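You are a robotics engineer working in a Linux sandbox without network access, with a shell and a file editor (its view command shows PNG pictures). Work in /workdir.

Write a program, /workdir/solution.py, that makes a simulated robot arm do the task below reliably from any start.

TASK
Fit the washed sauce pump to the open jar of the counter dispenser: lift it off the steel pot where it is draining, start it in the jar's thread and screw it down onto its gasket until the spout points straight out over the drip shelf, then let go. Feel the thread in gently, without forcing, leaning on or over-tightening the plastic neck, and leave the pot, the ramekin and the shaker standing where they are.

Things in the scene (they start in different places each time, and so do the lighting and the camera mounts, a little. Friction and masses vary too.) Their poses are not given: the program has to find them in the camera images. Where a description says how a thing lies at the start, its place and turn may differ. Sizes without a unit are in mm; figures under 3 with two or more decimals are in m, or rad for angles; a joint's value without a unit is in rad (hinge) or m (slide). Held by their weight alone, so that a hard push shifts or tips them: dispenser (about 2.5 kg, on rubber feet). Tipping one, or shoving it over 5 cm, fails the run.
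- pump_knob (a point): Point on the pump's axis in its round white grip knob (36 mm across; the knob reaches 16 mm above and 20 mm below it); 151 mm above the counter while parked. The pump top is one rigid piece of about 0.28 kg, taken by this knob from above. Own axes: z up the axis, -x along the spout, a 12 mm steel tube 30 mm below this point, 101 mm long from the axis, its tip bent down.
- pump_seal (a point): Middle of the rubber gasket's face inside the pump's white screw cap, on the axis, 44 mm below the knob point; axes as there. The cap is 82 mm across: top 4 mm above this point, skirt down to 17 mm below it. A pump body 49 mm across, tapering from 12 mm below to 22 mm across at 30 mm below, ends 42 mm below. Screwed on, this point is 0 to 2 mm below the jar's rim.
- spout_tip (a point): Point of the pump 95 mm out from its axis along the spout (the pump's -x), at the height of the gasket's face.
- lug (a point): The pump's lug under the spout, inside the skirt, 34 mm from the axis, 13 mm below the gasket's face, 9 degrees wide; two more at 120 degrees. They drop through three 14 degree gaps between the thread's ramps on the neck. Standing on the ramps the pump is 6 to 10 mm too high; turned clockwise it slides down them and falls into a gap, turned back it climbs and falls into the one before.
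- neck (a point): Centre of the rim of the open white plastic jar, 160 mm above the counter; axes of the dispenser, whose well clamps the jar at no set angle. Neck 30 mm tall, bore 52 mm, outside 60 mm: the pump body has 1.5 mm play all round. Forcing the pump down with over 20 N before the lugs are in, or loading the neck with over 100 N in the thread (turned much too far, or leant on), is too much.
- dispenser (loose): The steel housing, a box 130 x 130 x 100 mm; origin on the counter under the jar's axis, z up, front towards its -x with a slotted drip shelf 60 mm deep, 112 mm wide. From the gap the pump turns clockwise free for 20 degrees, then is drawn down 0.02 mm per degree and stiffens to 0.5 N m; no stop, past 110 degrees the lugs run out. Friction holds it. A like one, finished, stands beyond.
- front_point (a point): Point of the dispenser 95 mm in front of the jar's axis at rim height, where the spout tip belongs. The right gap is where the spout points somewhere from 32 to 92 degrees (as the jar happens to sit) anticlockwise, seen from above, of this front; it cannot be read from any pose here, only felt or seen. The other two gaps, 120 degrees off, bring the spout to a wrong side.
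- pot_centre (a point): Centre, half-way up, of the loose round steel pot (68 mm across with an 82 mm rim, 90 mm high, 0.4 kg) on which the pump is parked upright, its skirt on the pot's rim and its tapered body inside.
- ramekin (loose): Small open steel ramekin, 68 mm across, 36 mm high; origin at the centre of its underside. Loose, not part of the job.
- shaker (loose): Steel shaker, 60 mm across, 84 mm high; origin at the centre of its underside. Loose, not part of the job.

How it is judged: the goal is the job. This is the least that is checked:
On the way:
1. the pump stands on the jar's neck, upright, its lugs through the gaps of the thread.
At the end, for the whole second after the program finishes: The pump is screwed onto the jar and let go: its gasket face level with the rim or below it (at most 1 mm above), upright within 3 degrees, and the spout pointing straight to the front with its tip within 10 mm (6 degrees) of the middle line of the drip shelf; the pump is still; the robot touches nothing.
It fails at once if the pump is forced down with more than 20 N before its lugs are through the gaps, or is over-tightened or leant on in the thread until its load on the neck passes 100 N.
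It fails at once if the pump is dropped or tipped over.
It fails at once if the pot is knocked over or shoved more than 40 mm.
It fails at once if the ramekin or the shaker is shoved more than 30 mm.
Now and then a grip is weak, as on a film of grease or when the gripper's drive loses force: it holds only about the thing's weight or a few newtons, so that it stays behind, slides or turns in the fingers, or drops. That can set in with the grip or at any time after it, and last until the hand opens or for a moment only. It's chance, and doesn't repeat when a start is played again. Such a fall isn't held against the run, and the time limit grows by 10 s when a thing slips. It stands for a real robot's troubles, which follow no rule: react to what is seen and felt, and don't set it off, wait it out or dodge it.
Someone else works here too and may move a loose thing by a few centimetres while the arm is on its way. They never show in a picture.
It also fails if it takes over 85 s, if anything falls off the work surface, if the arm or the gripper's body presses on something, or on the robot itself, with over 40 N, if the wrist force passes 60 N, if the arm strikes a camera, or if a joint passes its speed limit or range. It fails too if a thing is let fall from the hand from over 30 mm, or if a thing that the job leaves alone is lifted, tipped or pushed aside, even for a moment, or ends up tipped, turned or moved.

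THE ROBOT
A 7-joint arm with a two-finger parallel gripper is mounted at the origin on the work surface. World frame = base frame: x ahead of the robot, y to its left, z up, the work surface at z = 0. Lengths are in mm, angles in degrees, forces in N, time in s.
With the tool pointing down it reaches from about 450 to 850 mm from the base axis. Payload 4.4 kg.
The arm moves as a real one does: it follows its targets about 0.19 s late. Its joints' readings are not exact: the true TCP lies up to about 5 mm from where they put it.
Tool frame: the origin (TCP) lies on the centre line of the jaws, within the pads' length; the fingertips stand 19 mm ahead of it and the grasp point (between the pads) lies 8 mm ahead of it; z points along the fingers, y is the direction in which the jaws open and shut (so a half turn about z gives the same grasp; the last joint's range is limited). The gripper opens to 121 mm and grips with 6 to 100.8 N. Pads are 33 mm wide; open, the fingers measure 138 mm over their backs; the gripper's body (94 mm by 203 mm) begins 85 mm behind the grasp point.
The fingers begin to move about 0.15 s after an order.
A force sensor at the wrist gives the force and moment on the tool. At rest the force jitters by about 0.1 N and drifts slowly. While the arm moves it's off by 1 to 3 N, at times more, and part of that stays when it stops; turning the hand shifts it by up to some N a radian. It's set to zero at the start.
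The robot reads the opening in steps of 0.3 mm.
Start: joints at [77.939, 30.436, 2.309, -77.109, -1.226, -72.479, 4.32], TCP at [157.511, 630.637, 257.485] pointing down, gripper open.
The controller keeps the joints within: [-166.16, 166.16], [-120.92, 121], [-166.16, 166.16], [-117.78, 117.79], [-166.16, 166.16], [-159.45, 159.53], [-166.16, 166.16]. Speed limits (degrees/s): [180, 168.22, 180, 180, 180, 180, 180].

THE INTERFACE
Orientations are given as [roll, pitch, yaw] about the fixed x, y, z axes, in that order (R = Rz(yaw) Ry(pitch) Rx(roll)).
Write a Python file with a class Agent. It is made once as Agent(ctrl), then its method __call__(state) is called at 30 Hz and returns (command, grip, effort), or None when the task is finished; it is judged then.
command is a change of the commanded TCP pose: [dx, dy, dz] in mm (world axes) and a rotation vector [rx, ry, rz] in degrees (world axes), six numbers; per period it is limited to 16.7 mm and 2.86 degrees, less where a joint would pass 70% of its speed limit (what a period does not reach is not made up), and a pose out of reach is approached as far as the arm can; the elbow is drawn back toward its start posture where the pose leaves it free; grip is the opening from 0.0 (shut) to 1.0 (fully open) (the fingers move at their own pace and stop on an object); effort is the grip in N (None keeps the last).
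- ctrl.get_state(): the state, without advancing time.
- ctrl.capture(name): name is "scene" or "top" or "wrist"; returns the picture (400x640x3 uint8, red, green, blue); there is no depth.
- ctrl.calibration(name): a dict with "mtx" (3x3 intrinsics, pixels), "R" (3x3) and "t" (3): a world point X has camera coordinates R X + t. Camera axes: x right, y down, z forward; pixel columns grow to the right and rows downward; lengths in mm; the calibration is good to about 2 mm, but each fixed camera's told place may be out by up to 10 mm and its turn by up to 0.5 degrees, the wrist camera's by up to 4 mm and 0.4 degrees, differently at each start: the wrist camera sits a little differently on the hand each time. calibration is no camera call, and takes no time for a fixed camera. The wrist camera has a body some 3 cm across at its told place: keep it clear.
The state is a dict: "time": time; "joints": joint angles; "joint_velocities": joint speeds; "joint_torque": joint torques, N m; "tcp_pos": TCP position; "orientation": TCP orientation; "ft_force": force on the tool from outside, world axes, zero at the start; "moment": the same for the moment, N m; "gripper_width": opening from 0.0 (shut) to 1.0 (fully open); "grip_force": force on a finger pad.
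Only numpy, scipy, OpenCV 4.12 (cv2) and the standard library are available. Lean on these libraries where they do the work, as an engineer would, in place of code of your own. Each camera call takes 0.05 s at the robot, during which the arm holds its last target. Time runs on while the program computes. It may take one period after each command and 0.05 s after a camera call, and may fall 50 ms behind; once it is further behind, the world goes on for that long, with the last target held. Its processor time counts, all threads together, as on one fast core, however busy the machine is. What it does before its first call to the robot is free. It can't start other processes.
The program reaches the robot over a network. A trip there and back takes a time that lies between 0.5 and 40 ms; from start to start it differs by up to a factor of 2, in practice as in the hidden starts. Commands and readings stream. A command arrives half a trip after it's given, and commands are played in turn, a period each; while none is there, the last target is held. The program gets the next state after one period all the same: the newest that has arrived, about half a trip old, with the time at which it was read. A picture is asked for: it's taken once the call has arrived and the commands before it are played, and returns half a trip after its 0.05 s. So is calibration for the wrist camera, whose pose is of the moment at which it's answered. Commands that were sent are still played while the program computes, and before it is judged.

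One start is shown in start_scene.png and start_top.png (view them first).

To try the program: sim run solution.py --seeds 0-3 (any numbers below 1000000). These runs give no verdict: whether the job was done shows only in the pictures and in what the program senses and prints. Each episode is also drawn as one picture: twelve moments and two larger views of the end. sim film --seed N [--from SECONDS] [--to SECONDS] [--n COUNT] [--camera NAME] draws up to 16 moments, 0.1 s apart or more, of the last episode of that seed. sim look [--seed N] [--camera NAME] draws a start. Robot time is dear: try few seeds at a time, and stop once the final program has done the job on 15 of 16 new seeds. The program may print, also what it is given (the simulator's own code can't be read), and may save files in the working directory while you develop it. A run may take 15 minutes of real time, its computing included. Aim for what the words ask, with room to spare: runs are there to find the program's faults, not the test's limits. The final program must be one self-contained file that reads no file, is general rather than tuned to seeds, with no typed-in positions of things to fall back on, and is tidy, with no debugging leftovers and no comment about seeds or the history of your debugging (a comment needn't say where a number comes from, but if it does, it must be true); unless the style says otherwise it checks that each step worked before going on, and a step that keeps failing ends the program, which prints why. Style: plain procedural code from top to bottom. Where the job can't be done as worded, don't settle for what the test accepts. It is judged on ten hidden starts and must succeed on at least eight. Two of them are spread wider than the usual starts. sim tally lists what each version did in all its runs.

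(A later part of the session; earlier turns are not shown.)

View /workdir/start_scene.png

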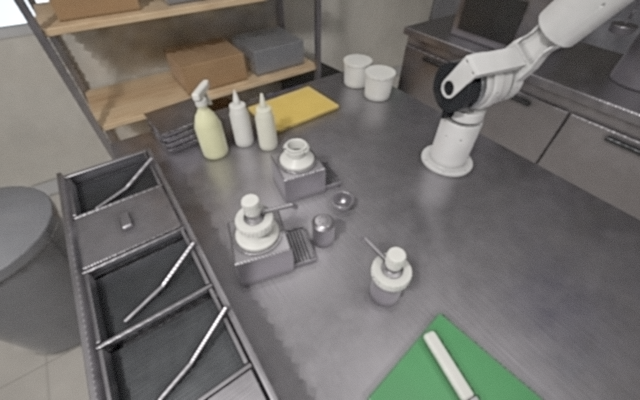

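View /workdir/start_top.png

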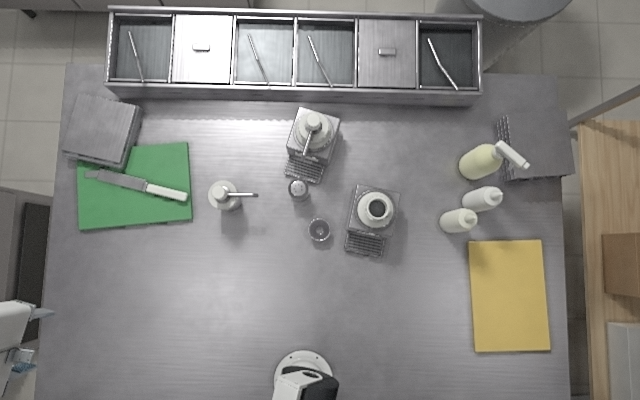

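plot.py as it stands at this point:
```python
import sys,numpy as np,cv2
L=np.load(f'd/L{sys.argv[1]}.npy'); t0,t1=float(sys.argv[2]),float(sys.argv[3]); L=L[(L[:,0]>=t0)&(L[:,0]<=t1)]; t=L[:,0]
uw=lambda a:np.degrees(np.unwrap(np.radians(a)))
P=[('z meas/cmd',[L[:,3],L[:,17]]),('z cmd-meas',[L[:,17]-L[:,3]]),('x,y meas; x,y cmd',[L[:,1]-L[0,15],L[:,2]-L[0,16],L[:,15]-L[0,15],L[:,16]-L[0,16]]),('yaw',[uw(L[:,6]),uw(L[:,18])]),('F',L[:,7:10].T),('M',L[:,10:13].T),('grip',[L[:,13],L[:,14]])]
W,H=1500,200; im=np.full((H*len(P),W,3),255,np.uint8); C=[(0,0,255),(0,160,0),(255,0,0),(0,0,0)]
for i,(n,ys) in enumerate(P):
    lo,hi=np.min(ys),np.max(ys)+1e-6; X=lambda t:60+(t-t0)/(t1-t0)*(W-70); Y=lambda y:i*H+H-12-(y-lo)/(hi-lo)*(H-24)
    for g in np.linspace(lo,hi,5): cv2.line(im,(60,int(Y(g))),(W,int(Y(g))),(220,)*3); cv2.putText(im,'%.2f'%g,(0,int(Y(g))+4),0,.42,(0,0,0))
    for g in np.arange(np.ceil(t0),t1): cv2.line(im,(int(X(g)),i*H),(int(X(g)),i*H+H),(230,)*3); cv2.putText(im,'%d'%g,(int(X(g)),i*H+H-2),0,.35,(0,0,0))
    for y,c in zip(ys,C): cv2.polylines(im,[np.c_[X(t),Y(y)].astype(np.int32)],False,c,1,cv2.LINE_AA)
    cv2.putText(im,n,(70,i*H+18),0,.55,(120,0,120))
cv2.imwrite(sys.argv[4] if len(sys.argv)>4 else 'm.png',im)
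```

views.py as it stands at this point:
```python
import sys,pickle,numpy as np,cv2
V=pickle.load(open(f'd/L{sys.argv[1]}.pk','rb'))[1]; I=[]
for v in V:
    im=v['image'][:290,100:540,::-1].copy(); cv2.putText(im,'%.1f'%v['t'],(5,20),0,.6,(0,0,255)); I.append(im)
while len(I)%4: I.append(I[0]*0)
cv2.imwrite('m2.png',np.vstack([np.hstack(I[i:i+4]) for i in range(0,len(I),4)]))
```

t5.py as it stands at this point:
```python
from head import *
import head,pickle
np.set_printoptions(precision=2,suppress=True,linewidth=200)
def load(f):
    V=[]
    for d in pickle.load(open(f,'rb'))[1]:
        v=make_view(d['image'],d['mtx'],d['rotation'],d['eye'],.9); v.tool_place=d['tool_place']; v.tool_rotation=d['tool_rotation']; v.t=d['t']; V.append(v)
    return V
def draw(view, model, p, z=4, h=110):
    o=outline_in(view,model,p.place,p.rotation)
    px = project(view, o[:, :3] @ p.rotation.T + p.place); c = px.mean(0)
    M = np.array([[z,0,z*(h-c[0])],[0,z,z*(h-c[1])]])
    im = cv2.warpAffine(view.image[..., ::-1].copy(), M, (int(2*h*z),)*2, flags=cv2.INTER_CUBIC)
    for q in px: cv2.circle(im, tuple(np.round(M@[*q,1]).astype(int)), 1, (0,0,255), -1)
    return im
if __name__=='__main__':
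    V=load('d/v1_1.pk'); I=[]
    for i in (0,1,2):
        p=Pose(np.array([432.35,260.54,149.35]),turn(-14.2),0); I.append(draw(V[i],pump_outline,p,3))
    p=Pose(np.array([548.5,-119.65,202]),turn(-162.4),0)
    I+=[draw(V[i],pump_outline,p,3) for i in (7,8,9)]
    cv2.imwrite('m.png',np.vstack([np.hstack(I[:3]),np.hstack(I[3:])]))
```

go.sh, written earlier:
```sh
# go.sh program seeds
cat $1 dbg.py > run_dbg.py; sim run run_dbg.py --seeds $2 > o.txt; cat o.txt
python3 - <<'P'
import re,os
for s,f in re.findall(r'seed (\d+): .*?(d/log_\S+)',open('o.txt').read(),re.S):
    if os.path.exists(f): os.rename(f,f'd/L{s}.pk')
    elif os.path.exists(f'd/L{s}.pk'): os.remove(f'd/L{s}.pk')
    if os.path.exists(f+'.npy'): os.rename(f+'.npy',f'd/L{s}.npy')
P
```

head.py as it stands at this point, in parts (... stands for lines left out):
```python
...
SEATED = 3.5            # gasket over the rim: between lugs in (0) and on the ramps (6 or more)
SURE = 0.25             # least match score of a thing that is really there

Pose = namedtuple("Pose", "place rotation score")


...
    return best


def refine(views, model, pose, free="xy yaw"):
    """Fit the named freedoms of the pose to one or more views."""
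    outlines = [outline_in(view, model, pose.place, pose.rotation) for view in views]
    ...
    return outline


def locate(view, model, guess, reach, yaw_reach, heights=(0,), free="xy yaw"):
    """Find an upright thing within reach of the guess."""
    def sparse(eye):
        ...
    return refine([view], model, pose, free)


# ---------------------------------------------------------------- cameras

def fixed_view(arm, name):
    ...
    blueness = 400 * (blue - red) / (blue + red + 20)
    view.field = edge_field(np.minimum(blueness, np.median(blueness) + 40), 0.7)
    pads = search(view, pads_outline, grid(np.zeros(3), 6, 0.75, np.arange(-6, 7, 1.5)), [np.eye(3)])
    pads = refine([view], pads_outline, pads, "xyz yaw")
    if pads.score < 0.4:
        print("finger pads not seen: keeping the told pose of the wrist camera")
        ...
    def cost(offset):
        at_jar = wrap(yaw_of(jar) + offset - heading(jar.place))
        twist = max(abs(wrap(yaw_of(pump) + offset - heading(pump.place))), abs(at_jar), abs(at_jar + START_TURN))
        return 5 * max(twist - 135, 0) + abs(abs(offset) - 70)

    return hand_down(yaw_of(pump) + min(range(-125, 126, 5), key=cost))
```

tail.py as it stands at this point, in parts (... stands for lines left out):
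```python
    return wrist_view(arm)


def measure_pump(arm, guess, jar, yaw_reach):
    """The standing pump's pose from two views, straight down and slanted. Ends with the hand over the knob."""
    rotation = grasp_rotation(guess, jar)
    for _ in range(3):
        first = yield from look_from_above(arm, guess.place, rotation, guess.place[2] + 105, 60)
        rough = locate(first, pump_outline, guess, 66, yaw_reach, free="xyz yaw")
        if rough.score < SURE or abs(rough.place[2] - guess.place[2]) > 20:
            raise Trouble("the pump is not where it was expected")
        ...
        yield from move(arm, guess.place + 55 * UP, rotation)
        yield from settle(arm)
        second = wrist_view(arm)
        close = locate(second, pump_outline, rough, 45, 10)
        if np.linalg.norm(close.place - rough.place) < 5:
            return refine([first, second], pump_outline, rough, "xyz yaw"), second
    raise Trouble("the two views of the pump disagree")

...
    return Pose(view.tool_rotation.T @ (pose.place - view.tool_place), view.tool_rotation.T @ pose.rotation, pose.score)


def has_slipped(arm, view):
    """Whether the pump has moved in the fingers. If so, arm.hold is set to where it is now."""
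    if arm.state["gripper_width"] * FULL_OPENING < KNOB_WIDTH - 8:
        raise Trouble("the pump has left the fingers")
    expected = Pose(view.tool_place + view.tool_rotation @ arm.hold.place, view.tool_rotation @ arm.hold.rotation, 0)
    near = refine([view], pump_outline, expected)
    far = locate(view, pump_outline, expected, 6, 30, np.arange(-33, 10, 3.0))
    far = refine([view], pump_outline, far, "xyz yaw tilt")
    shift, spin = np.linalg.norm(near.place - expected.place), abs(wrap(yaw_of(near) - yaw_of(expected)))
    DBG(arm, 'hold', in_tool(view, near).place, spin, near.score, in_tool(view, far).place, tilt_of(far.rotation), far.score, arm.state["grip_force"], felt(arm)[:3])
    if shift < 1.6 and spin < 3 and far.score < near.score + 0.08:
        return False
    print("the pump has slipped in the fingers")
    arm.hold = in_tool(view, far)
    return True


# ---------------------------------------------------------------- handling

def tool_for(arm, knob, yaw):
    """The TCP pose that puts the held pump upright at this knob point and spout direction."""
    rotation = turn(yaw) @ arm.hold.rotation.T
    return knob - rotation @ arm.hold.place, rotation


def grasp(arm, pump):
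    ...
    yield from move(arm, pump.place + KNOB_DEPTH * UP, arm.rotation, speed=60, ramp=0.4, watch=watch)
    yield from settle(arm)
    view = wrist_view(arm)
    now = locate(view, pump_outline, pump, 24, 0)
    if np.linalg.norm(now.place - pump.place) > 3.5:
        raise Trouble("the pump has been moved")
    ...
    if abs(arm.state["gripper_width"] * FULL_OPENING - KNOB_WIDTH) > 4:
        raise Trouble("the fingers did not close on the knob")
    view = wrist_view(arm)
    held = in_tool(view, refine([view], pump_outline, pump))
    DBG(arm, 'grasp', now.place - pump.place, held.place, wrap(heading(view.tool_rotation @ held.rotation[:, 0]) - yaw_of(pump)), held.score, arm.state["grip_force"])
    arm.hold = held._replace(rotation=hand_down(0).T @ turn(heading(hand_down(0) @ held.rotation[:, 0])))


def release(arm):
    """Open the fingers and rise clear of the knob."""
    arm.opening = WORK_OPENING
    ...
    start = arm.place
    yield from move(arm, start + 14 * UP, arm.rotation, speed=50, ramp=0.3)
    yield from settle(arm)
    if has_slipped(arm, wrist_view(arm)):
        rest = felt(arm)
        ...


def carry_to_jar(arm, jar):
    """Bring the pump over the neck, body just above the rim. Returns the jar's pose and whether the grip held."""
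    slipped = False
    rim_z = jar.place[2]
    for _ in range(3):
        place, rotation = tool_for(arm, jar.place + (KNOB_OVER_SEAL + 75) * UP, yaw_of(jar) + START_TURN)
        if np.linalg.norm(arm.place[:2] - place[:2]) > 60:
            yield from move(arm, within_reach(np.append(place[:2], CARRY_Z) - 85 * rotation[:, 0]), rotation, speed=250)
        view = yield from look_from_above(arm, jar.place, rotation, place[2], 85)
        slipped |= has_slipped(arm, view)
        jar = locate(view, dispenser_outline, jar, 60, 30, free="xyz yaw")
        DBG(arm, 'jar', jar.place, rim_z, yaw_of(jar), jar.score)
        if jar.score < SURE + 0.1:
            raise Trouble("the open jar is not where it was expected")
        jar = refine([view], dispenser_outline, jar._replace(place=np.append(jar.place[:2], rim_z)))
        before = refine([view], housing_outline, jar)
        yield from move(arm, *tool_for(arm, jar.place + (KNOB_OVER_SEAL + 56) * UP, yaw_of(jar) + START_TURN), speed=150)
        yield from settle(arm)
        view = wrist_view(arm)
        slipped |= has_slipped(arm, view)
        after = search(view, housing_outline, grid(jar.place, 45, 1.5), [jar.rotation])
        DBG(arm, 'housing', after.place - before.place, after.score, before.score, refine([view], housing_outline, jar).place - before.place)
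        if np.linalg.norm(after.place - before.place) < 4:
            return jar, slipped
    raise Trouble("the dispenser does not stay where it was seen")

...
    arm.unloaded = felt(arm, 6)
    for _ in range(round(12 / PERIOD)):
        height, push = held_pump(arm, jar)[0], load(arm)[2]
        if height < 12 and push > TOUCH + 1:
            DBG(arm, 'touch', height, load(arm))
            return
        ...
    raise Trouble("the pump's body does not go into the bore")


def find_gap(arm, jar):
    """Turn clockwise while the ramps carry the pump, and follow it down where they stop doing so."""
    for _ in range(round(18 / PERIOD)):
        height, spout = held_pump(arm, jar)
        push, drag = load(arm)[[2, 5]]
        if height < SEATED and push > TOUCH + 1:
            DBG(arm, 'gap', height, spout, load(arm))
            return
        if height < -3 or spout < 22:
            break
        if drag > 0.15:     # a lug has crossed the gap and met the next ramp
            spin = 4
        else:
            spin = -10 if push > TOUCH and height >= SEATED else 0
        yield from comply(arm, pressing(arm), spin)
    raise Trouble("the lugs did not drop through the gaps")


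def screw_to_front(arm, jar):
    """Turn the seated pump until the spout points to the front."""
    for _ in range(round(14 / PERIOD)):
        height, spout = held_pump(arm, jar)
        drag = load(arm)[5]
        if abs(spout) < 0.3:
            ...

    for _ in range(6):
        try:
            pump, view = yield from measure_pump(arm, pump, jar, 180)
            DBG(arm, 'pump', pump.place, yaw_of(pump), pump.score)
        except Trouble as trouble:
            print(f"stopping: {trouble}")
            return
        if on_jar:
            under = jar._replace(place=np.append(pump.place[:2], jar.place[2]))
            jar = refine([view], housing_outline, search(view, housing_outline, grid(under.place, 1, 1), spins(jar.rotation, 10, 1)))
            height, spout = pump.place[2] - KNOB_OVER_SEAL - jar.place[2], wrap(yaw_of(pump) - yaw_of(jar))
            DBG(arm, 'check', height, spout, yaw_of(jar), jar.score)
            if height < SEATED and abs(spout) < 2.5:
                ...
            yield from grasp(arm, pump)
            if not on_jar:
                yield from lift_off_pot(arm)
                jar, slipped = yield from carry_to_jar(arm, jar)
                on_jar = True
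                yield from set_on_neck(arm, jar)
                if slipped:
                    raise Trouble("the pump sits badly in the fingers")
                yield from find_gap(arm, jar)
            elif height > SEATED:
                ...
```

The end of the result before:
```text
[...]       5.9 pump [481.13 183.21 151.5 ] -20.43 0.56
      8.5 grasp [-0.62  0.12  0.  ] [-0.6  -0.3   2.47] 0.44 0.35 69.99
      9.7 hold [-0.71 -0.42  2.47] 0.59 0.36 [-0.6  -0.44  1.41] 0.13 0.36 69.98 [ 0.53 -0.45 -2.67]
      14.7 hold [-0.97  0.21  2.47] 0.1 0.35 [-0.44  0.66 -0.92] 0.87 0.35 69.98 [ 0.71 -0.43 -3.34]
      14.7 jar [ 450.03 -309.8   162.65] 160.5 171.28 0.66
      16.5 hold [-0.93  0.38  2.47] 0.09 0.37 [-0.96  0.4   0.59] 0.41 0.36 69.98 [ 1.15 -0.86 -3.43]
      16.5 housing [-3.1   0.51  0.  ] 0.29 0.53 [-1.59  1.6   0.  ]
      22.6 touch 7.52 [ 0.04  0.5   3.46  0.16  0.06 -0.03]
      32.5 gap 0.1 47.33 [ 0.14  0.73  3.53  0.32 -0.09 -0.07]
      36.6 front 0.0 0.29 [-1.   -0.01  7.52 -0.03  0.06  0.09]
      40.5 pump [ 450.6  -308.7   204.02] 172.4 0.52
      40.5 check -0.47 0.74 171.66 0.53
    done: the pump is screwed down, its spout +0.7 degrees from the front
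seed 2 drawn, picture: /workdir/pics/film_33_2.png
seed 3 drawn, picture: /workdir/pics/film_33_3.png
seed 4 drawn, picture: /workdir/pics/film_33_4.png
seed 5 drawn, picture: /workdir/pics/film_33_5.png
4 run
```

```bash
cd /workdir; python3 plot.py 3 9 36; python3 views.py 2; cat > t7.py <<'E'
from t5 import *
V=load('d/L2.pk'); I=[]
p=Pose(np.array([516.5,125.5,162]),turn(166),0)
for i in (5,6,7,8): 
    q=refine([V[i]],housing_outline,p); print(q.place,yaw_of(q),q.score); I.append(draw(V[i],housing_outline,q,3.5,130))
cv2.imwrite('m3.png',np.vstack([np.hstack(I[:2]),np.hstack(I[2:])]))
E
python3 t7.py
```

View /workdir/m.png

View /workdir/m2.png

View /workdir/m3.png

```text
[516.88 124.7  162.  ] 163.51823716753483 0.5824785828590393
[517.63 125.82 162.  ] 163.8410731356141 0.44054487347602844
[518.41 125.56 162.  ] 164.83672737917692 0.5397112965583801
[518.05 127.24 162.  ] 163.26536280492172 0.4713473320007324
```

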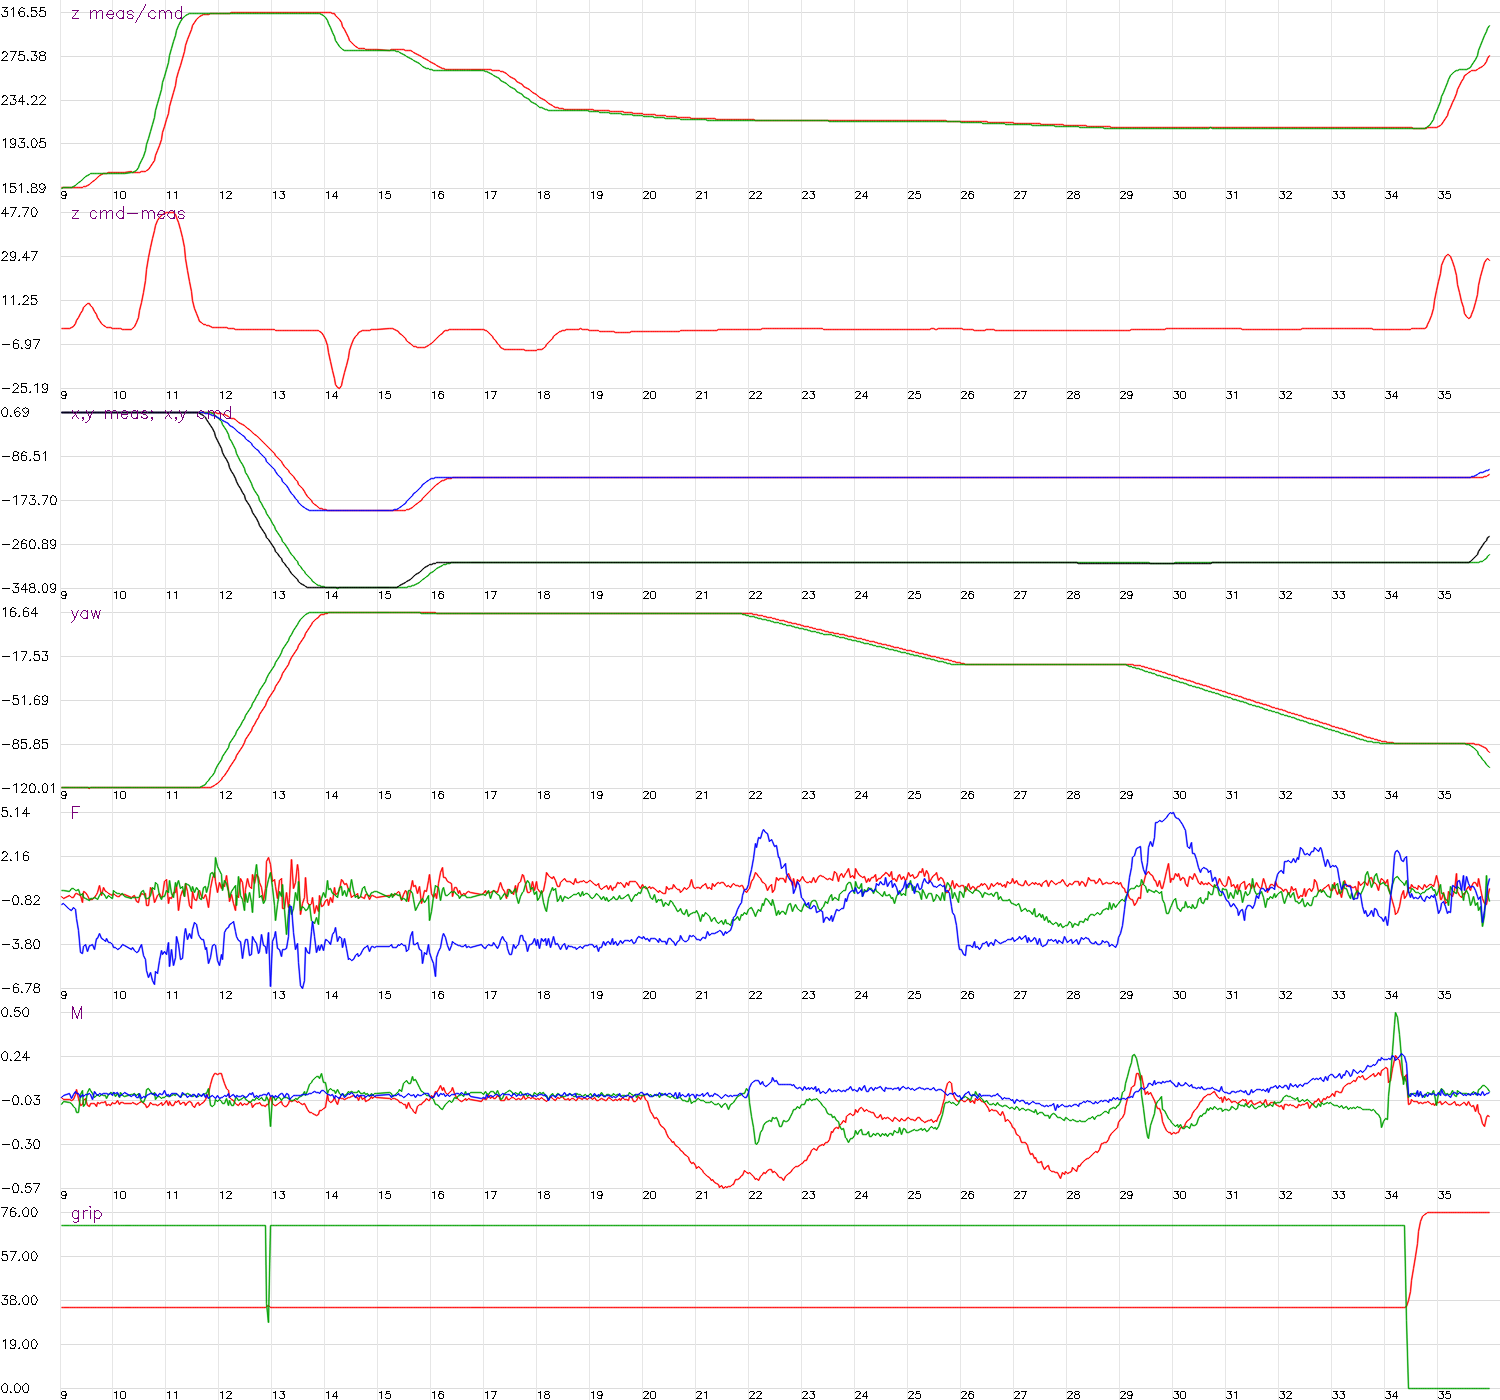

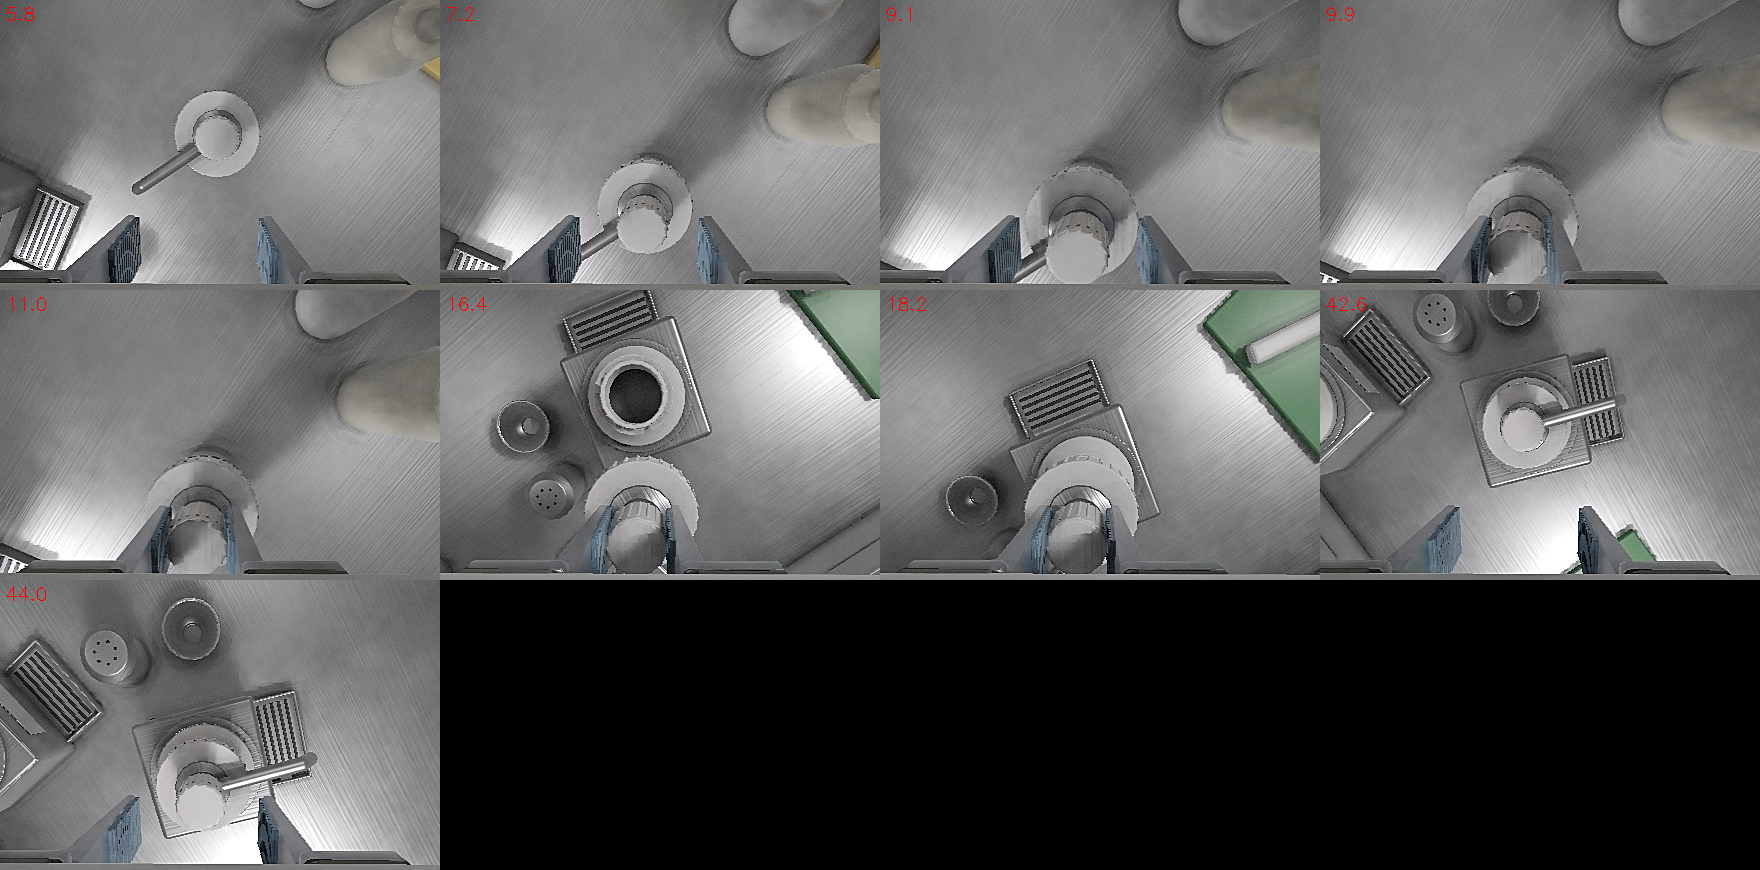

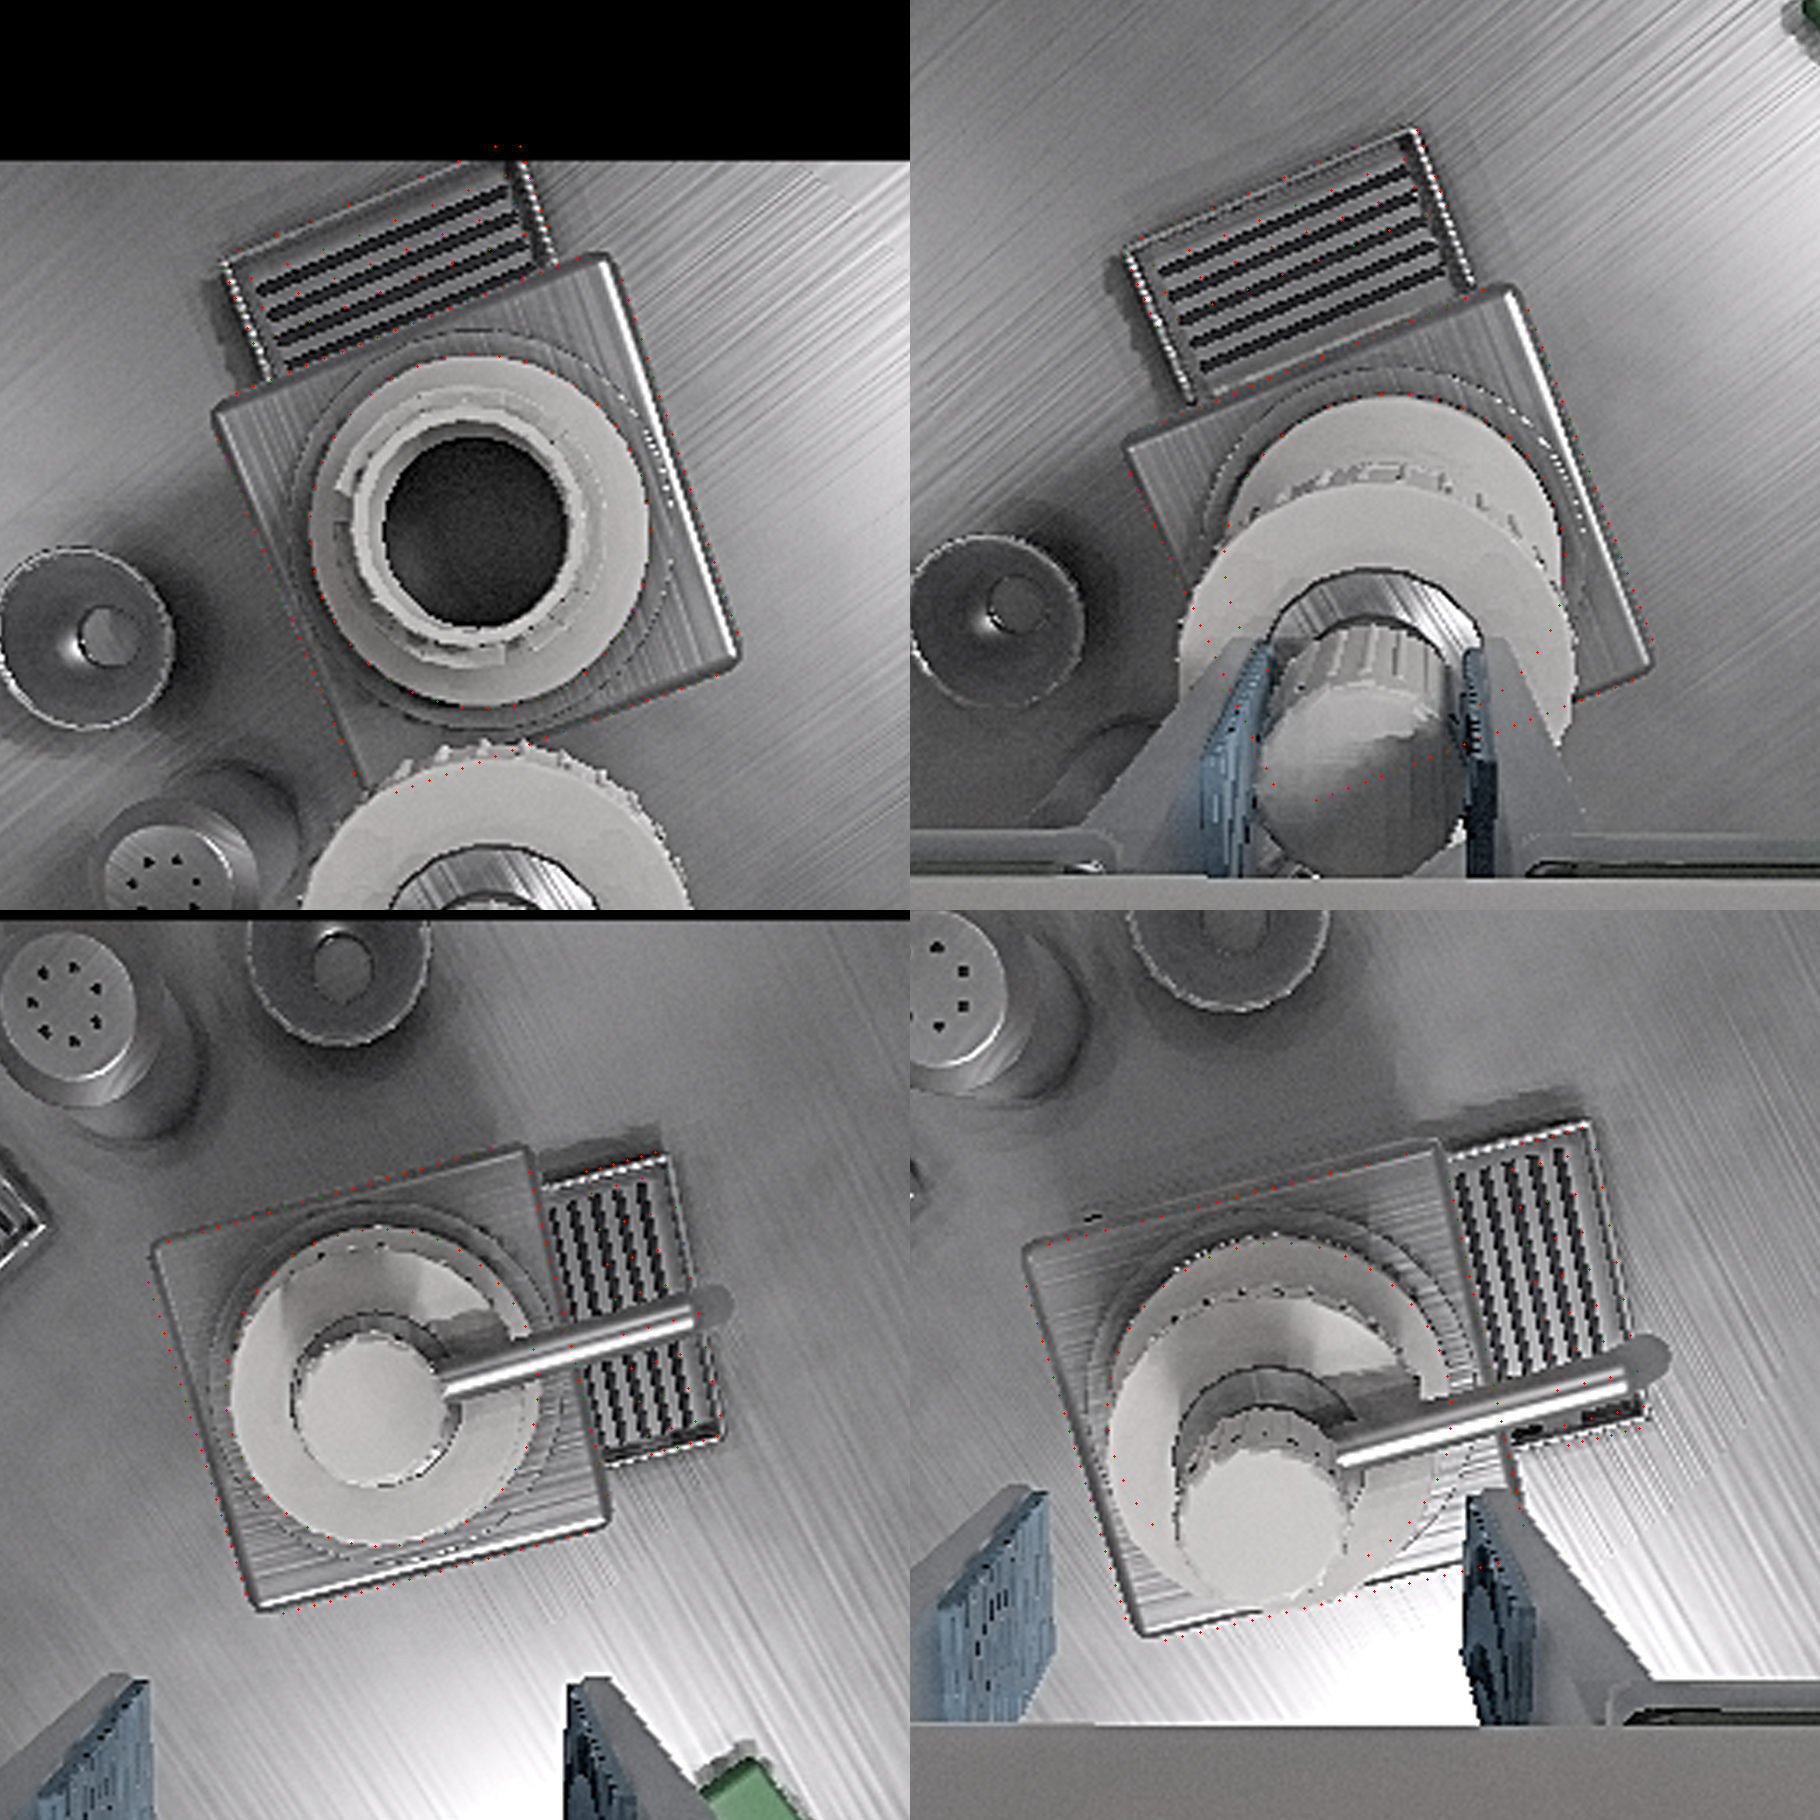

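```bash
cd /workdir; python3 - <<'E'
s=open('head.py').read()
a=s.index('def refine'); b=s.index('def spins')
s=s[:a]+'''def refine(views, model, pose, freedoms):
    """Fit the pose to the views. Each row of freedoms is a typical change: a shift (3) and a spin (3)."""
    outlines = [outline_in(view, model, pose.place, pose.rotation) for view in views]

    def moved(x):
        change = x @ freedoms
        return pose.place + change[:3], Rotation.from_rotvec(change[3:], degrees=True).as_matrix() @ pose.rotation

    def cost(x):
        place, rotation = moved(x)
        return -np.mean([match(v, o, rotation, place[None]) for v, o in zip(views, outlines)])

    start = np.zeros(len(freedoms))
    fit = optimize.minimize(cost, start, method="Nelder-Mead", options=dict(
        initial_simplex=np.vstack([start, np.eye(len(freedoms))]), xatol=0.05, fatol=1e-3, maxfev=400))
    return Pose(*moved(fit.x), -fit.fun)


'''+s[b:]
a=s.index('def locate'); b=s.index('# ---------------------------------------------------------------- cameras')
s=s[:a]+'''def locate(view, model, guess, reach, yaw_reach, freedoms):
    """Find an upright thing within reach of the guess."""
    def sparse(eye):
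        return round_parts(model)(eye)[::2]

    centre = search(view, sparse, grid(guess.place, reach, 1.5), [guess.rotation]).place
    pose = search(view, model, grid(centre, 1, 1), spins(guess.rotation, yaw_reach, 2))
    return refine([view], model, pose, freedoms)


def square_up(views, jar):
    """Turn the dispenser's pose until its sides and slots line up best, whichever edge of a bevel shows."""
    sides = [(turn(yaw), line([64, -52, -62], [64, 52, -62], 40, 1), 6) for yaw in (0, 90, 180, 270)]
    slots = (np.eye(3), line([103, -44, -148], [103, 44, -148], 40, 1), 18)

    def sharpness(rotation):
        total = 0.0
        for side, edge, reach in sides + [slots]:
            places = jar.place + np.outer(np.linspace(-reach, reach, 49), (rotation @ side)[:, 0])
            total += sum(np.sum(match(view, edge, rotation @ side, places) ** 4) for view in views)
        return total

    return jar._replace(rotation=max(spins(jar.rotation, 7, 0.35), key=sharpness))


'''+s[b:]
s=s.replace('pads, "xyz yaw")','pads, UPRIGHT)')
s=s.replace('''Pose = namedtuple''','''# Freedoms of a fit: x, y, z and yaw; the same without z; x and y alone.
UPRIGHT = np.diag([0.8, 0.8, 2.5, 0, 0, 1.0])[[0, 1, 2, 5]]
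LEVEL = UPRIGHT[[0, 1, 3]]
SIDEWAYS = UPRIGHT[:2]

Pose = namedtuple''',1)
s=s.replace('5 * max(twist - 135, 0) + abs(abs(offset) - 70)','20 * max(twist - 150, 0) + max(twist - 130, 0) + abs(abs(offset) - 65)').replace('range(-125, 126, 5)','range(-180, 180, 3)')
open('head.py','w').write(s)

s=open('tail.py').read()
s=s.replace('66, yaw_reach, free="xyz yaw")','66, 180, UPRIGHT)').replace('def measure_pump(arm, guess, jar, yaw_reach)','def measure_pump(arm, guess, jar)').replace('rough, 45, 10)','rough, 45, 10, LEVEL)').replace('rough, "xyz yaw"), second','rough, UPRIGHT), [first, second]')
a=s.index('def has_slipped'); b=s.index('# ---------------------------------------------------------------- handling')
s=s[:a]+'''def has_slipped(arm, view):
    """Whether the pump has slid or swung between the pads. If so, arm.hold is set to where it is now."""
    if arm.state["gripper_width"] * FULL_OPENING < KNOB_WIDTH - 8:
        raise Trouble("the pump has left the fingers")
    _, jaws, along = view.tool_rotation.T
    model = round_parts(pump_outline)
    held = Pose(view.tool_place + view.tool_rotation @ arm.hold.place, view.tool_rotation @ arm.hold.rotation, 0)
    freedoms = np.array([[*2 * along, 0, 0, 0], [*0.5 * jaws, 0, 0, 0], [0, 0, 0, *jaws]])
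    near = refine([view], model, held, freedoms)
    places = held.place + np.outer(np.arange(-12, 34, 1.5), along)
    swings = [Rotation.from_rotvec(angle * jaws, degrees=True).as_matrix() @ held.rotation for angle in range(-12, 13)]
    far = refine([view], model, search(view, model, places, swings), freedoms)
    seen = far if far.score > near.score + 0.04 else near
    slide = (seen.place - held.place) @ along
    swing = np.degrees(Rotation.from_matrix(seen.rotation @ held.rotation.T).magnitude())
    DBG(arm, 'hold', slide, swing, near.score, far.score, arm.state["grip_force"], felt(arm)[:3])
    if abs(slide) < 2.5 and swing < 2.5:
        return False
    print(f"the pump has slid {slide:.0f} mm and swung {swing:.0f} degrees in the fingers")
    arm.hold = in_tool(view, seen)
    return True


'''+s[b:]
s=s.replace('locate(view, pump_outline, pump, 24, 0)','locate(view, pump_outline, pump, 24, 0, SIDEWAYS)')
a=s.index('    held = in_tool(view, refine'); b=s.index('def release')
s=s[:a]+'''    held = refine([view], round_parts(pump_outline), pump, SIDEWAYS)
    arm.hold = in_tool(view, held)._replace(rotation=arm.rotation.T @ pump.rotation)
    DBG(arm, 'grasp', now.place - pump.place, arm.hold.place, heading(arm.hold.rotation[:, 0]), held.score, arm.state["grip_force"])


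'''+s[b:]
s=s.replace('''Returns the jar's pose and whether the grip held."""
    slipped = False
''','''Returns the jar's pose."""
''').replace('slipped |= has_slipped','has_slipped').replace('return jar, slipped','return jar').replace('jar, slipped = yield','jar = yield')
s=s.replace('60, 30, free="xyz yaw")','60, 30, UPRIGHT)')
s=s.replace('''jar = refine([view], dispenser_outline, jar._replace(place=np.append(jar.place[:2], rim_z)))
        before = refine([view], housing_outline, jar)''','''jar = square_up([view], refine([view], dispenser_outline, jar._replace(place=np.append(jar.place[:2], rim_z)), LEVEL))''')
s=s.replace("after.place - before.place, after.score, before.score, refine([view], housing_outline, jar).place - before.place)","after.place - jar.place, after.score, yaw_of(jar))").replace('after.place - before.place) < 4','after.place - jar.place) < 6')
s=s.replace('''                if slipped:
''','''                if abs(arm.hold.place[2] - KNOB_DEPTH) > 10 or tilt_of(arm.hold.rotation) > 4:
''')
s=s.replace('pump, view = yield from measure_pump(arm, pump, jar, 180)','pump, views = yield from measure_pump(arm, pump, jar)')
s=s.replace('''            under = jar._replace(place=np.append(pump.place[:2], jar.place[2]))
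            jar = refine([view], housing_outline, search(view, housing_outline, grid(under.place, 1, 1), spins(jar.rotation, 10, 1)))
''','''            jar = square_up(views, jar._replace(place=np.append(pump.place[:2], jar.place[2])))
''')
a=s.index('def find_gap'); b=s.index('def screw_to_front')
s=s[:a]+'''def find_gap(arm, jar):
    """Turn clockwise while the ramps carry the pump, and follow it down where they stop doing so."""
    path = []
    for _ in range(round(18 / PERIOD)):
        height, spout = held_pump(arm, jar)
        push, drag = load(arm)[[2, 5]]
        path.append((height, spout))
        drop = max(h for h, s in path if s - spout < 12) - height
        if drop > 3.5 and height < SEATED + 2 and push > TOUCH + 1:
            DBG(arm, 'gap', height, spout, drop, load(arm))
            return
        if height < -5 or spout < 22:
            break
        if drag > 0.18:     # a lug has crossed the gap and met the next ramp
            spin = 4
        else:
            spin = -10 if push > TOUCH else 0
        yield from comply(arm, pressing(arm), spin)
    raise Trouble("the lugs did not drop through the gaps")


'''+s[b:]
s=s.replace('if height < 12 and push > TOUCH + 1','if height < 13 and push > TOUCH + 1')
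open('tail.py','w').write(s)
E
cat > t7.py <<'E'
from t5 import *
import time
for sd,p,y in ((2,[517,125.5,162],166),(3,[483,-159,159],-175),(4,[512.3,198.8,160],163),(5,[450.3,-309.3,160.5],171)):
    V=load(f'd/L{sd}.pk'); t=time.time()
    print([round(yaw_of(square_up([V[i] for i in ii],Pose(np.array(p,float),turn(y),0))),1) for ii in ([5],[6],[7],[8],[7,8])],time.time()-t)
E
python3 t7.py; cat head.py tail.py > v3.py; bash go.sh v3.py 6-13
```

```text
[np.float64(163.6), np.float64(163.6), np.float64(163.6), np.float64(163.9), np.float64(163.9)] 0.16300606727600098
[np.float64(-177.1), np.float64(-177.5), np.float64(-177.1), np.float64(-177.1), np.float64(-177.1)] 0.15419864654541016
[np.float64(163.0), np.float64(163.0), np.float64(163.0), np.float64(163.0), np.float64(163.0)] 0.1591324806213379
[np.float64(170.6), np.float64(170.6), np.float64(171.0), np.float64(171.0), np.float64(171.0)] 0.16054606437683105
seed 6: ran (42.85 s, 1.68 s of it while the program computed)
  peaks (forces smoothed over 0.04 s; joint_speed as a share of its limit): {'wrist_N': 5.15, 'joint_speed': 0.31}
  printed:
    d/log_44.7103.pk
      0.0 survey [528. 201. 160.] 175.0 0.51 [ 499.5 -202.5  151. ] -30.0 0.4 0.24
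      7.4 pump [ 499.28 -202.62  149.23] -29.93 0.4
      10.1 grasp [ 0.38 -0.14  0.  ] [-0.17  0.32  2.7 ] 65.93 0.32 69.99
      11.3 hold -0.0 0.02 0.35 0.35 69.98 [-0.22 -0.46 -3.36]
      16.0 hold 0.25 0.56 0.27 0.27 69.98 [ 0.28 -0.52 -3.14]
      16.0 jar [535.36 200.91 159.15] 158.23 174.74 0.67
      17.8 hold 0.32 0.27 0.3 0.3 69.98 [ 0.02 -0.67 -3.38]
      17.8 housing [-3.  0.  0.] 0.26 174.71
      23.9 touch 7.75 [-2.16  0.05  3.02 -0.02  0.41 -0.01]
      34.0 gap 0.26 40.97 6.33 [-0.53  0.32  3.25  0.12 -0.14 -0.01]
      37.5 front 0.09 0.3 [-1.51 -0.28  6.51 -0.03  0.06  0.08]
      41.4 pump [534.63 201.7  203.24] 175.03 0.47
      41.4 check 1.01 0.32 174.71 0.66
    done: the pump is screwed down, its spout +0.3 degrees from the front
seed 7: ran (40.94 s, 1.64 s of it while the program computed)
  peaks (forces smoothed over 0.04 s; joint_speed as a share of its limit): {'wrist_N': 5.34, 'joint_speed': 0.41}
  printed:
    d/log_25.0800.pk
      0.0 survey [ 603. -141.  160.] 165.0 0.5 [618.  166.5 151. ] -160.0 0.42 0.29
      6.0 pump [621.31 164.68 151.11] -161.35 0.47
      8.7 grasp [0.   0.59 0.  ] [-0.2  -0.22  2.71] 67.35 0.39 69.99
      9.8 hold -0.19 0.3 0.41 0.41 69.98 [-1.02 -0.3  -2.42]
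      14.0 hold 3.02 0.07 0.42 0.42 69.98 [-0.35 -0.7  -2.64]
    the pump has slid 3 mm and swung 0 degrees in the fingers
      14.0 jar [ 603.78 -142.5   158.35] 160.11 168.16 0.67
      15.8 hold -0.49 0.16 0.4 0.4 69.98 [-0.42 -0.75 -2.45]
      15.8 housing [-3.  0.  0.] 0.23 168.74
      23.2 touch 4.03 [-0.23  0.57  3.03  0.03  0.12 -0.01]
      30.5 gap -3.1 61.66 6.38 [-0.89  0.81  3.34  0.13  0.12 -0.01]
      35.6 front -3.36 0.23 [-1.67  0.1   6.64  0.04  0.3   0.21]
      39.5 pump [ 603.06 -141.46  202.19] 169.27 0.49
      39.5 check -1.92 0.53 168.74 0.66
    done: the pump is screwed down, its spout +0.5 degrees from the front
seed 8: ran (43.69 s, 1.69 s of it while the program computed)
  peaks (forces smoothed over 0.04 s; joint_speed as a share of its limit): {'wrist_N': 5.64, 'joint_speed': 0.45}
  printed:
    d/log_56.8483.pk
      0.0 survey [492. 243. 160.] -170.0 0.46 [ 466.5 -283.5  151. ] 65.0 0.35 0.24
      7.7 pump [ 466.18 -283.91  150.18] 66.0 0.44
      10.4 grasp [-0.16 -0.21  0.  ] [-0.37 -0.17  2.69] 50.0 0.28 70.0
      11.6 hold 1.95 0.95 0.28 0.28 70.0 [ 0.89  0.54 -3.04]
      16.9 hold -0.27 0.56 0.3 0.29 70.0 [ 0.14  1.63 -2.38]
      16.9 jar [493.05 246.52 157.8 ] 159.18 -166.03 0.62
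      18.7 hold -0.21 0.58 0.32 0.32 70.0 [ 0.21  1.47 -2.73]
      18.7 housing [-3.   1.5  0. ] 0.27 -168.46
      24.9 touch 7.36 [-0.45  0.07  3.22 -0.04  0.14 -0.01]
      33.4 gap 0.22 58.34 6.31 [-1.58  0.77  3.47  0.07  0.51 -0.06]
      38.2 front -0.05 0.2 [ 0.89 -1.48  6.76 -0.52  0.08  0.18]
      42.2 pump [492.79 246.56 202.41] -168.63 0.47
      42.2 check -0.78 -0.18 -168.46 0.62
    done: the pump is screwed down, its spout -0.2 degrees from the front
seed 9: ran (48.69 s, 1.8 s of it while the program computed)
  peaks (forces smoothed over 0.04 s; joint_speed as a share of its limit): {'wrist_N': 4.66, 'joint_speed': 0.41}
  printed:
    d/log_9.2046.pk
      0.0 survey [ 496.5 -201.   160. ] -170.0 0.42 [490.5  79.5 151. ] -105.0 0.45 0.23
      5.9 pump [480.85  73.07 150.35] -103.6 0.42
      8.6 grasp [-0.92  0.65  0.  ] [-0.53  0.11  2.66] 64.6 0.3 44.11
      9.7 hold -0.15 0.13 0.29 0.29 43.51 [-0.73 -0.43 -3.82]
      13.8 hold -0.02 0.4 0.32 0.32 43.51 [-0.56 -0.62 -4.  ]
      13.8 jar [ 488.44 -210.15  157.98] 159.35 -171.72 0.62
      15.5 hold 0.56 0.52 0.33 0.33 43.51 [-0.62 -0.33 -3.81]
      15.5 housing [-3.  -1.5  0. ] 0.27 -169.23
      21.8 touch 6.83 [-0.28  1.08  3.51  0.09  0.06  0.  ]
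      27.6 gap -0.16 71.97 6.11 [-1.31  1.06  3.41  0.09  0.13 -0.  ]
      33.5 front -1.11 0.28 [-1.07  0.23  5.24 -0.09  0.1   0.08]
      37.5 pump [ 488.67 -209.81  202.66] -136.44 0.4
      37.5 check -0.69 32.78 -169.23 0.62
      40.3 grasp [-0.55  0.58  0.  ] [-0.44  0.05  2.5 ] 65.2 0.33 70.0
      43.3 front -0.95 0.21 [-0.67  0.27  3.53 -0.05  0.03  0.47]
      47.2 pump [ 487.84 -209.84  204.74] -168.35 0.47
      47.2 check 1.39 0.88 -169.23 0.62
    done: the pump is screwed down, its spout +0.9 degrees from the front
seed 10: ran (42.78 s, 1.64 s of it while the program computed)
  peaks (forces smoothed over 0.04 s; joint_speed as a share of its limit): {'wrist_N': 5.85, 'joint_speed': 0.17}
  printed:
    d/log_48.1062.pk
      0.0 survey [525. 153. 160.] 165.0 0.55 [ 495.  -364.5  151. ] 160.0 0.44 0.26
      7.5 pump [ 496.3  -370.73  151.06] 154.07 0.49
      10.2 grasp [0.69 0.32 0.  ] [0.06 0.17 2.71] 71.93 0.32 69.99
      11.4 hold 1.01 0.59 0.34 0.33 69.98 [ 0.06 -0.5  -3.09]
      16.9 hold 1.28 1.19 0.34 0.34 69.99 [ 0.07  0.25 -2.72]
      16.9 jar [528.   149.45 158.7 ] 160.06 165.32 0.68
      18.7 hold -1.09 1.22 0.35 0.34 69.98 [ 0.02  0.05 -3.1 ]
      18.7 housing [-3.   1.5  0. ] 0.25 165.18
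      24.8 touch 7.07 [-0.46  0.16  3.43 -0.07  0.2  -0.01]
      33.2 gap -0.26 49.98 6.42 [-1.31  0.14  3.37  0.1   0.3   0.01]
      37.4 front -0.36 0.24 [-1.39 -1.46  7.13 -0.32  0.35  0.11]
      41.3 pump [527.78 149.5  204.28] 165.15 0.55
      41.3 check 0.21 -0.04 165.18 0.67
    done: the pump is screwed down, its spout -0.0 degrees from the front
seed 11: ran (42.35 s, 1.69 s of it while the program computed)
  peaks (forces smoothed over 0.04 s; joint_speed as a share of its limit): {'wrist_N': 5.44, 'joint_speed': 0.24}
  printed:
    d/log_7.6536.pk
      0.0 survey [585. 192. 160.] 160.0 0.5 [ 498.  -277.5  151. ] 110.0 0.42 0.25
      7.3 pump [ 508.43 -280.57  150.13] 108.66 0.42
      10.0 grasp [ 0.55 -0.63  0.  ] [-0.03 -0.47  2.72] 73.34 0.28 69.98
      11.1 hold 0.51 0.47 0.26 0.28 69.98 [ 0.55 -0.18 -2.59]
      16.1 hold -0.76 1.73 0.28 0.27 69.98 [-0.17  0.25 -2.42]
      16.1 jar [600.24 189.45 161.21] 159.13 160.21 0.65
      18.0 hold -1.67 1.6 0.29 0.28 69.98 [-0.02  0.16 -2.71]
      18.0 housing [-3.   1.5  0. ] 0.25 160.72
      24.1 touch 7.55 [-0.72  0.66  3.2  -0.05  0.18 -0.01]
      33.0 gap 0.17 47.0 6.36 [-0.45  0.78  3.12 -0.03  0.17  0.  ]
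      36.9 front 0.02 0.28 [-0.99 -1.1   7.21 -0.37  0.25  0.1 ]
      40.9 pump [600.36 190.96 203.09] 162.29 0.42
      40.9 check -0.04 1.22 161.07 0.64
    done: the pump is screwed down, its spout +1.2 degrees from the front
seed 12: ran (40.63 s, 1.68 s of it while the program computed)
  peaks (forces smoothed over 0.04 s; joint_speed as a share of its limit): {'wrist_N': 5.89, 'joint_speed': 0.24}
  printed:
    d/log_29.5351.pk
      0.0 survey [ 631.5 -319.5  160. ] 165.0 0.47 [379.5 312.  151. ] 35.0 0.45 0.28
      5.4 pump [379.7  306.82 148.82] 32.22 0.46
      8.1 grasp [ 0.37 -0.35  0.  ] [-0.62 -0.09  2.61] 68.78 0.28 69.99
      9.2 hold -1.98 1.02 0.32 0.33 69.98 [-0.67  0.28 -2.15]
      15.0 hold 0.47 0.69 0.35 0.35 69.98 [-0.16  0.18 -2.29]
      15.0 jar [ 631.51 -328.61  156.41] 157.82 165.65 0.67
      16.8 hold 0.81 0.57 0.36 0.36 69.98 [-0.3   0.38 -1.89]
      16.8 housing [0.  1.5 0. ] 0.25 166.61
      23.1 touch 7.48 [-1.47  0.95  3.54  0.21  0.31 -0.  ]
      29.4 gap 0.79 72.31 6.32 [-0.77  1.13  3.18  0.19  0.18  0.01]
      35.3 front 0.49 0.27 [-0.34  1.19  4.48  0.34  0.15  0.3 ]
      39.1 pump [ 630.24 -328.13  203.83] 166.37 0.47
      39.1 check 2.02 -0.24 166.61 0.67
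    done: the pump is screwed down, its spout -0.2 degrees from the front
seed 13: ran (40.29 s, 1.72 s of it while the program computed)
  peaks (forces smoothed over 0.04 s; joint_speed as a share of its limit): {'wrist_N': 5.82, 'joint_speed': 0.2}; upsets: ['dispenser was moved 32 mm at 14.1 s']
  printed:
    d/log_10.9793.pk
      0.0 survey [ 564.  -202.5  160. ] 170.0 0.44 [541.5 253.5 151. ] 20.0 0.43 0.27
      5.8 pump [535.97 244.21 148.93] 23.94 0.52
      8.5 grasp [-0.77 -0.37  0.  ] [-0.83 -0.32  2.67] 62.06 0.36 69.98
      9.7 hold -0.87 0.39 0.37 0.37 69.98 [ 0.45 -0.03 -3.35]
      14.4 hold -2.26 0.09 0.34 0.34 69.98 [ 1.26  0.41 -3.07]
      14.4 jar [ 537.33 -239.86  158.71] 157.93 172.96 0.63
      16.3 hold -2.19 0.08 0.33 0.34 69.98 [ 0.86  0.32 -3.44]
      16.3 housing [-3.  3.  0.] 0.27 170.14
      22.2 touch 7.77 [-0.43  1.54  3.17  0.47  0.28 -0.  ]
      31.8 gap 0.14 34.99 6.35 [ 0.04 -0.21  3.44  0.1   0.11 -0.  ]
      34.8 front 0.12 0.22 [-0.18 -0.05  4.49 -0.01  0.01  0.06]
      38.8 pump [ 537.47 -238.89  204.79] 170.24 0.46
      38.8 check 2.85 0.1 170.14 0.63
    done: the pump is screwed down, its spout +0.1 degrees from the front
seed 6 drawn, picture: /workdir/pics/film_41_6.png
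seed 7 drawn, picture: /workdir/pics/film_41_7.png
seed 8 drawn, picture: /workdir/pics/film_41_8.png
seed 9 drawn, picture: /workdir/pics/film_41_9.png
seed 10 drawn, picture: /workdir/pics/film_41_10.png
seed 11 drawn, picture: /workdir/pics/film_41_11.png
seed 12 drawn, picture: /workdir/pics/film_41_12.png
seed 13 drawn, picture: /workdir/pics/film_41_13.png
8 run
```

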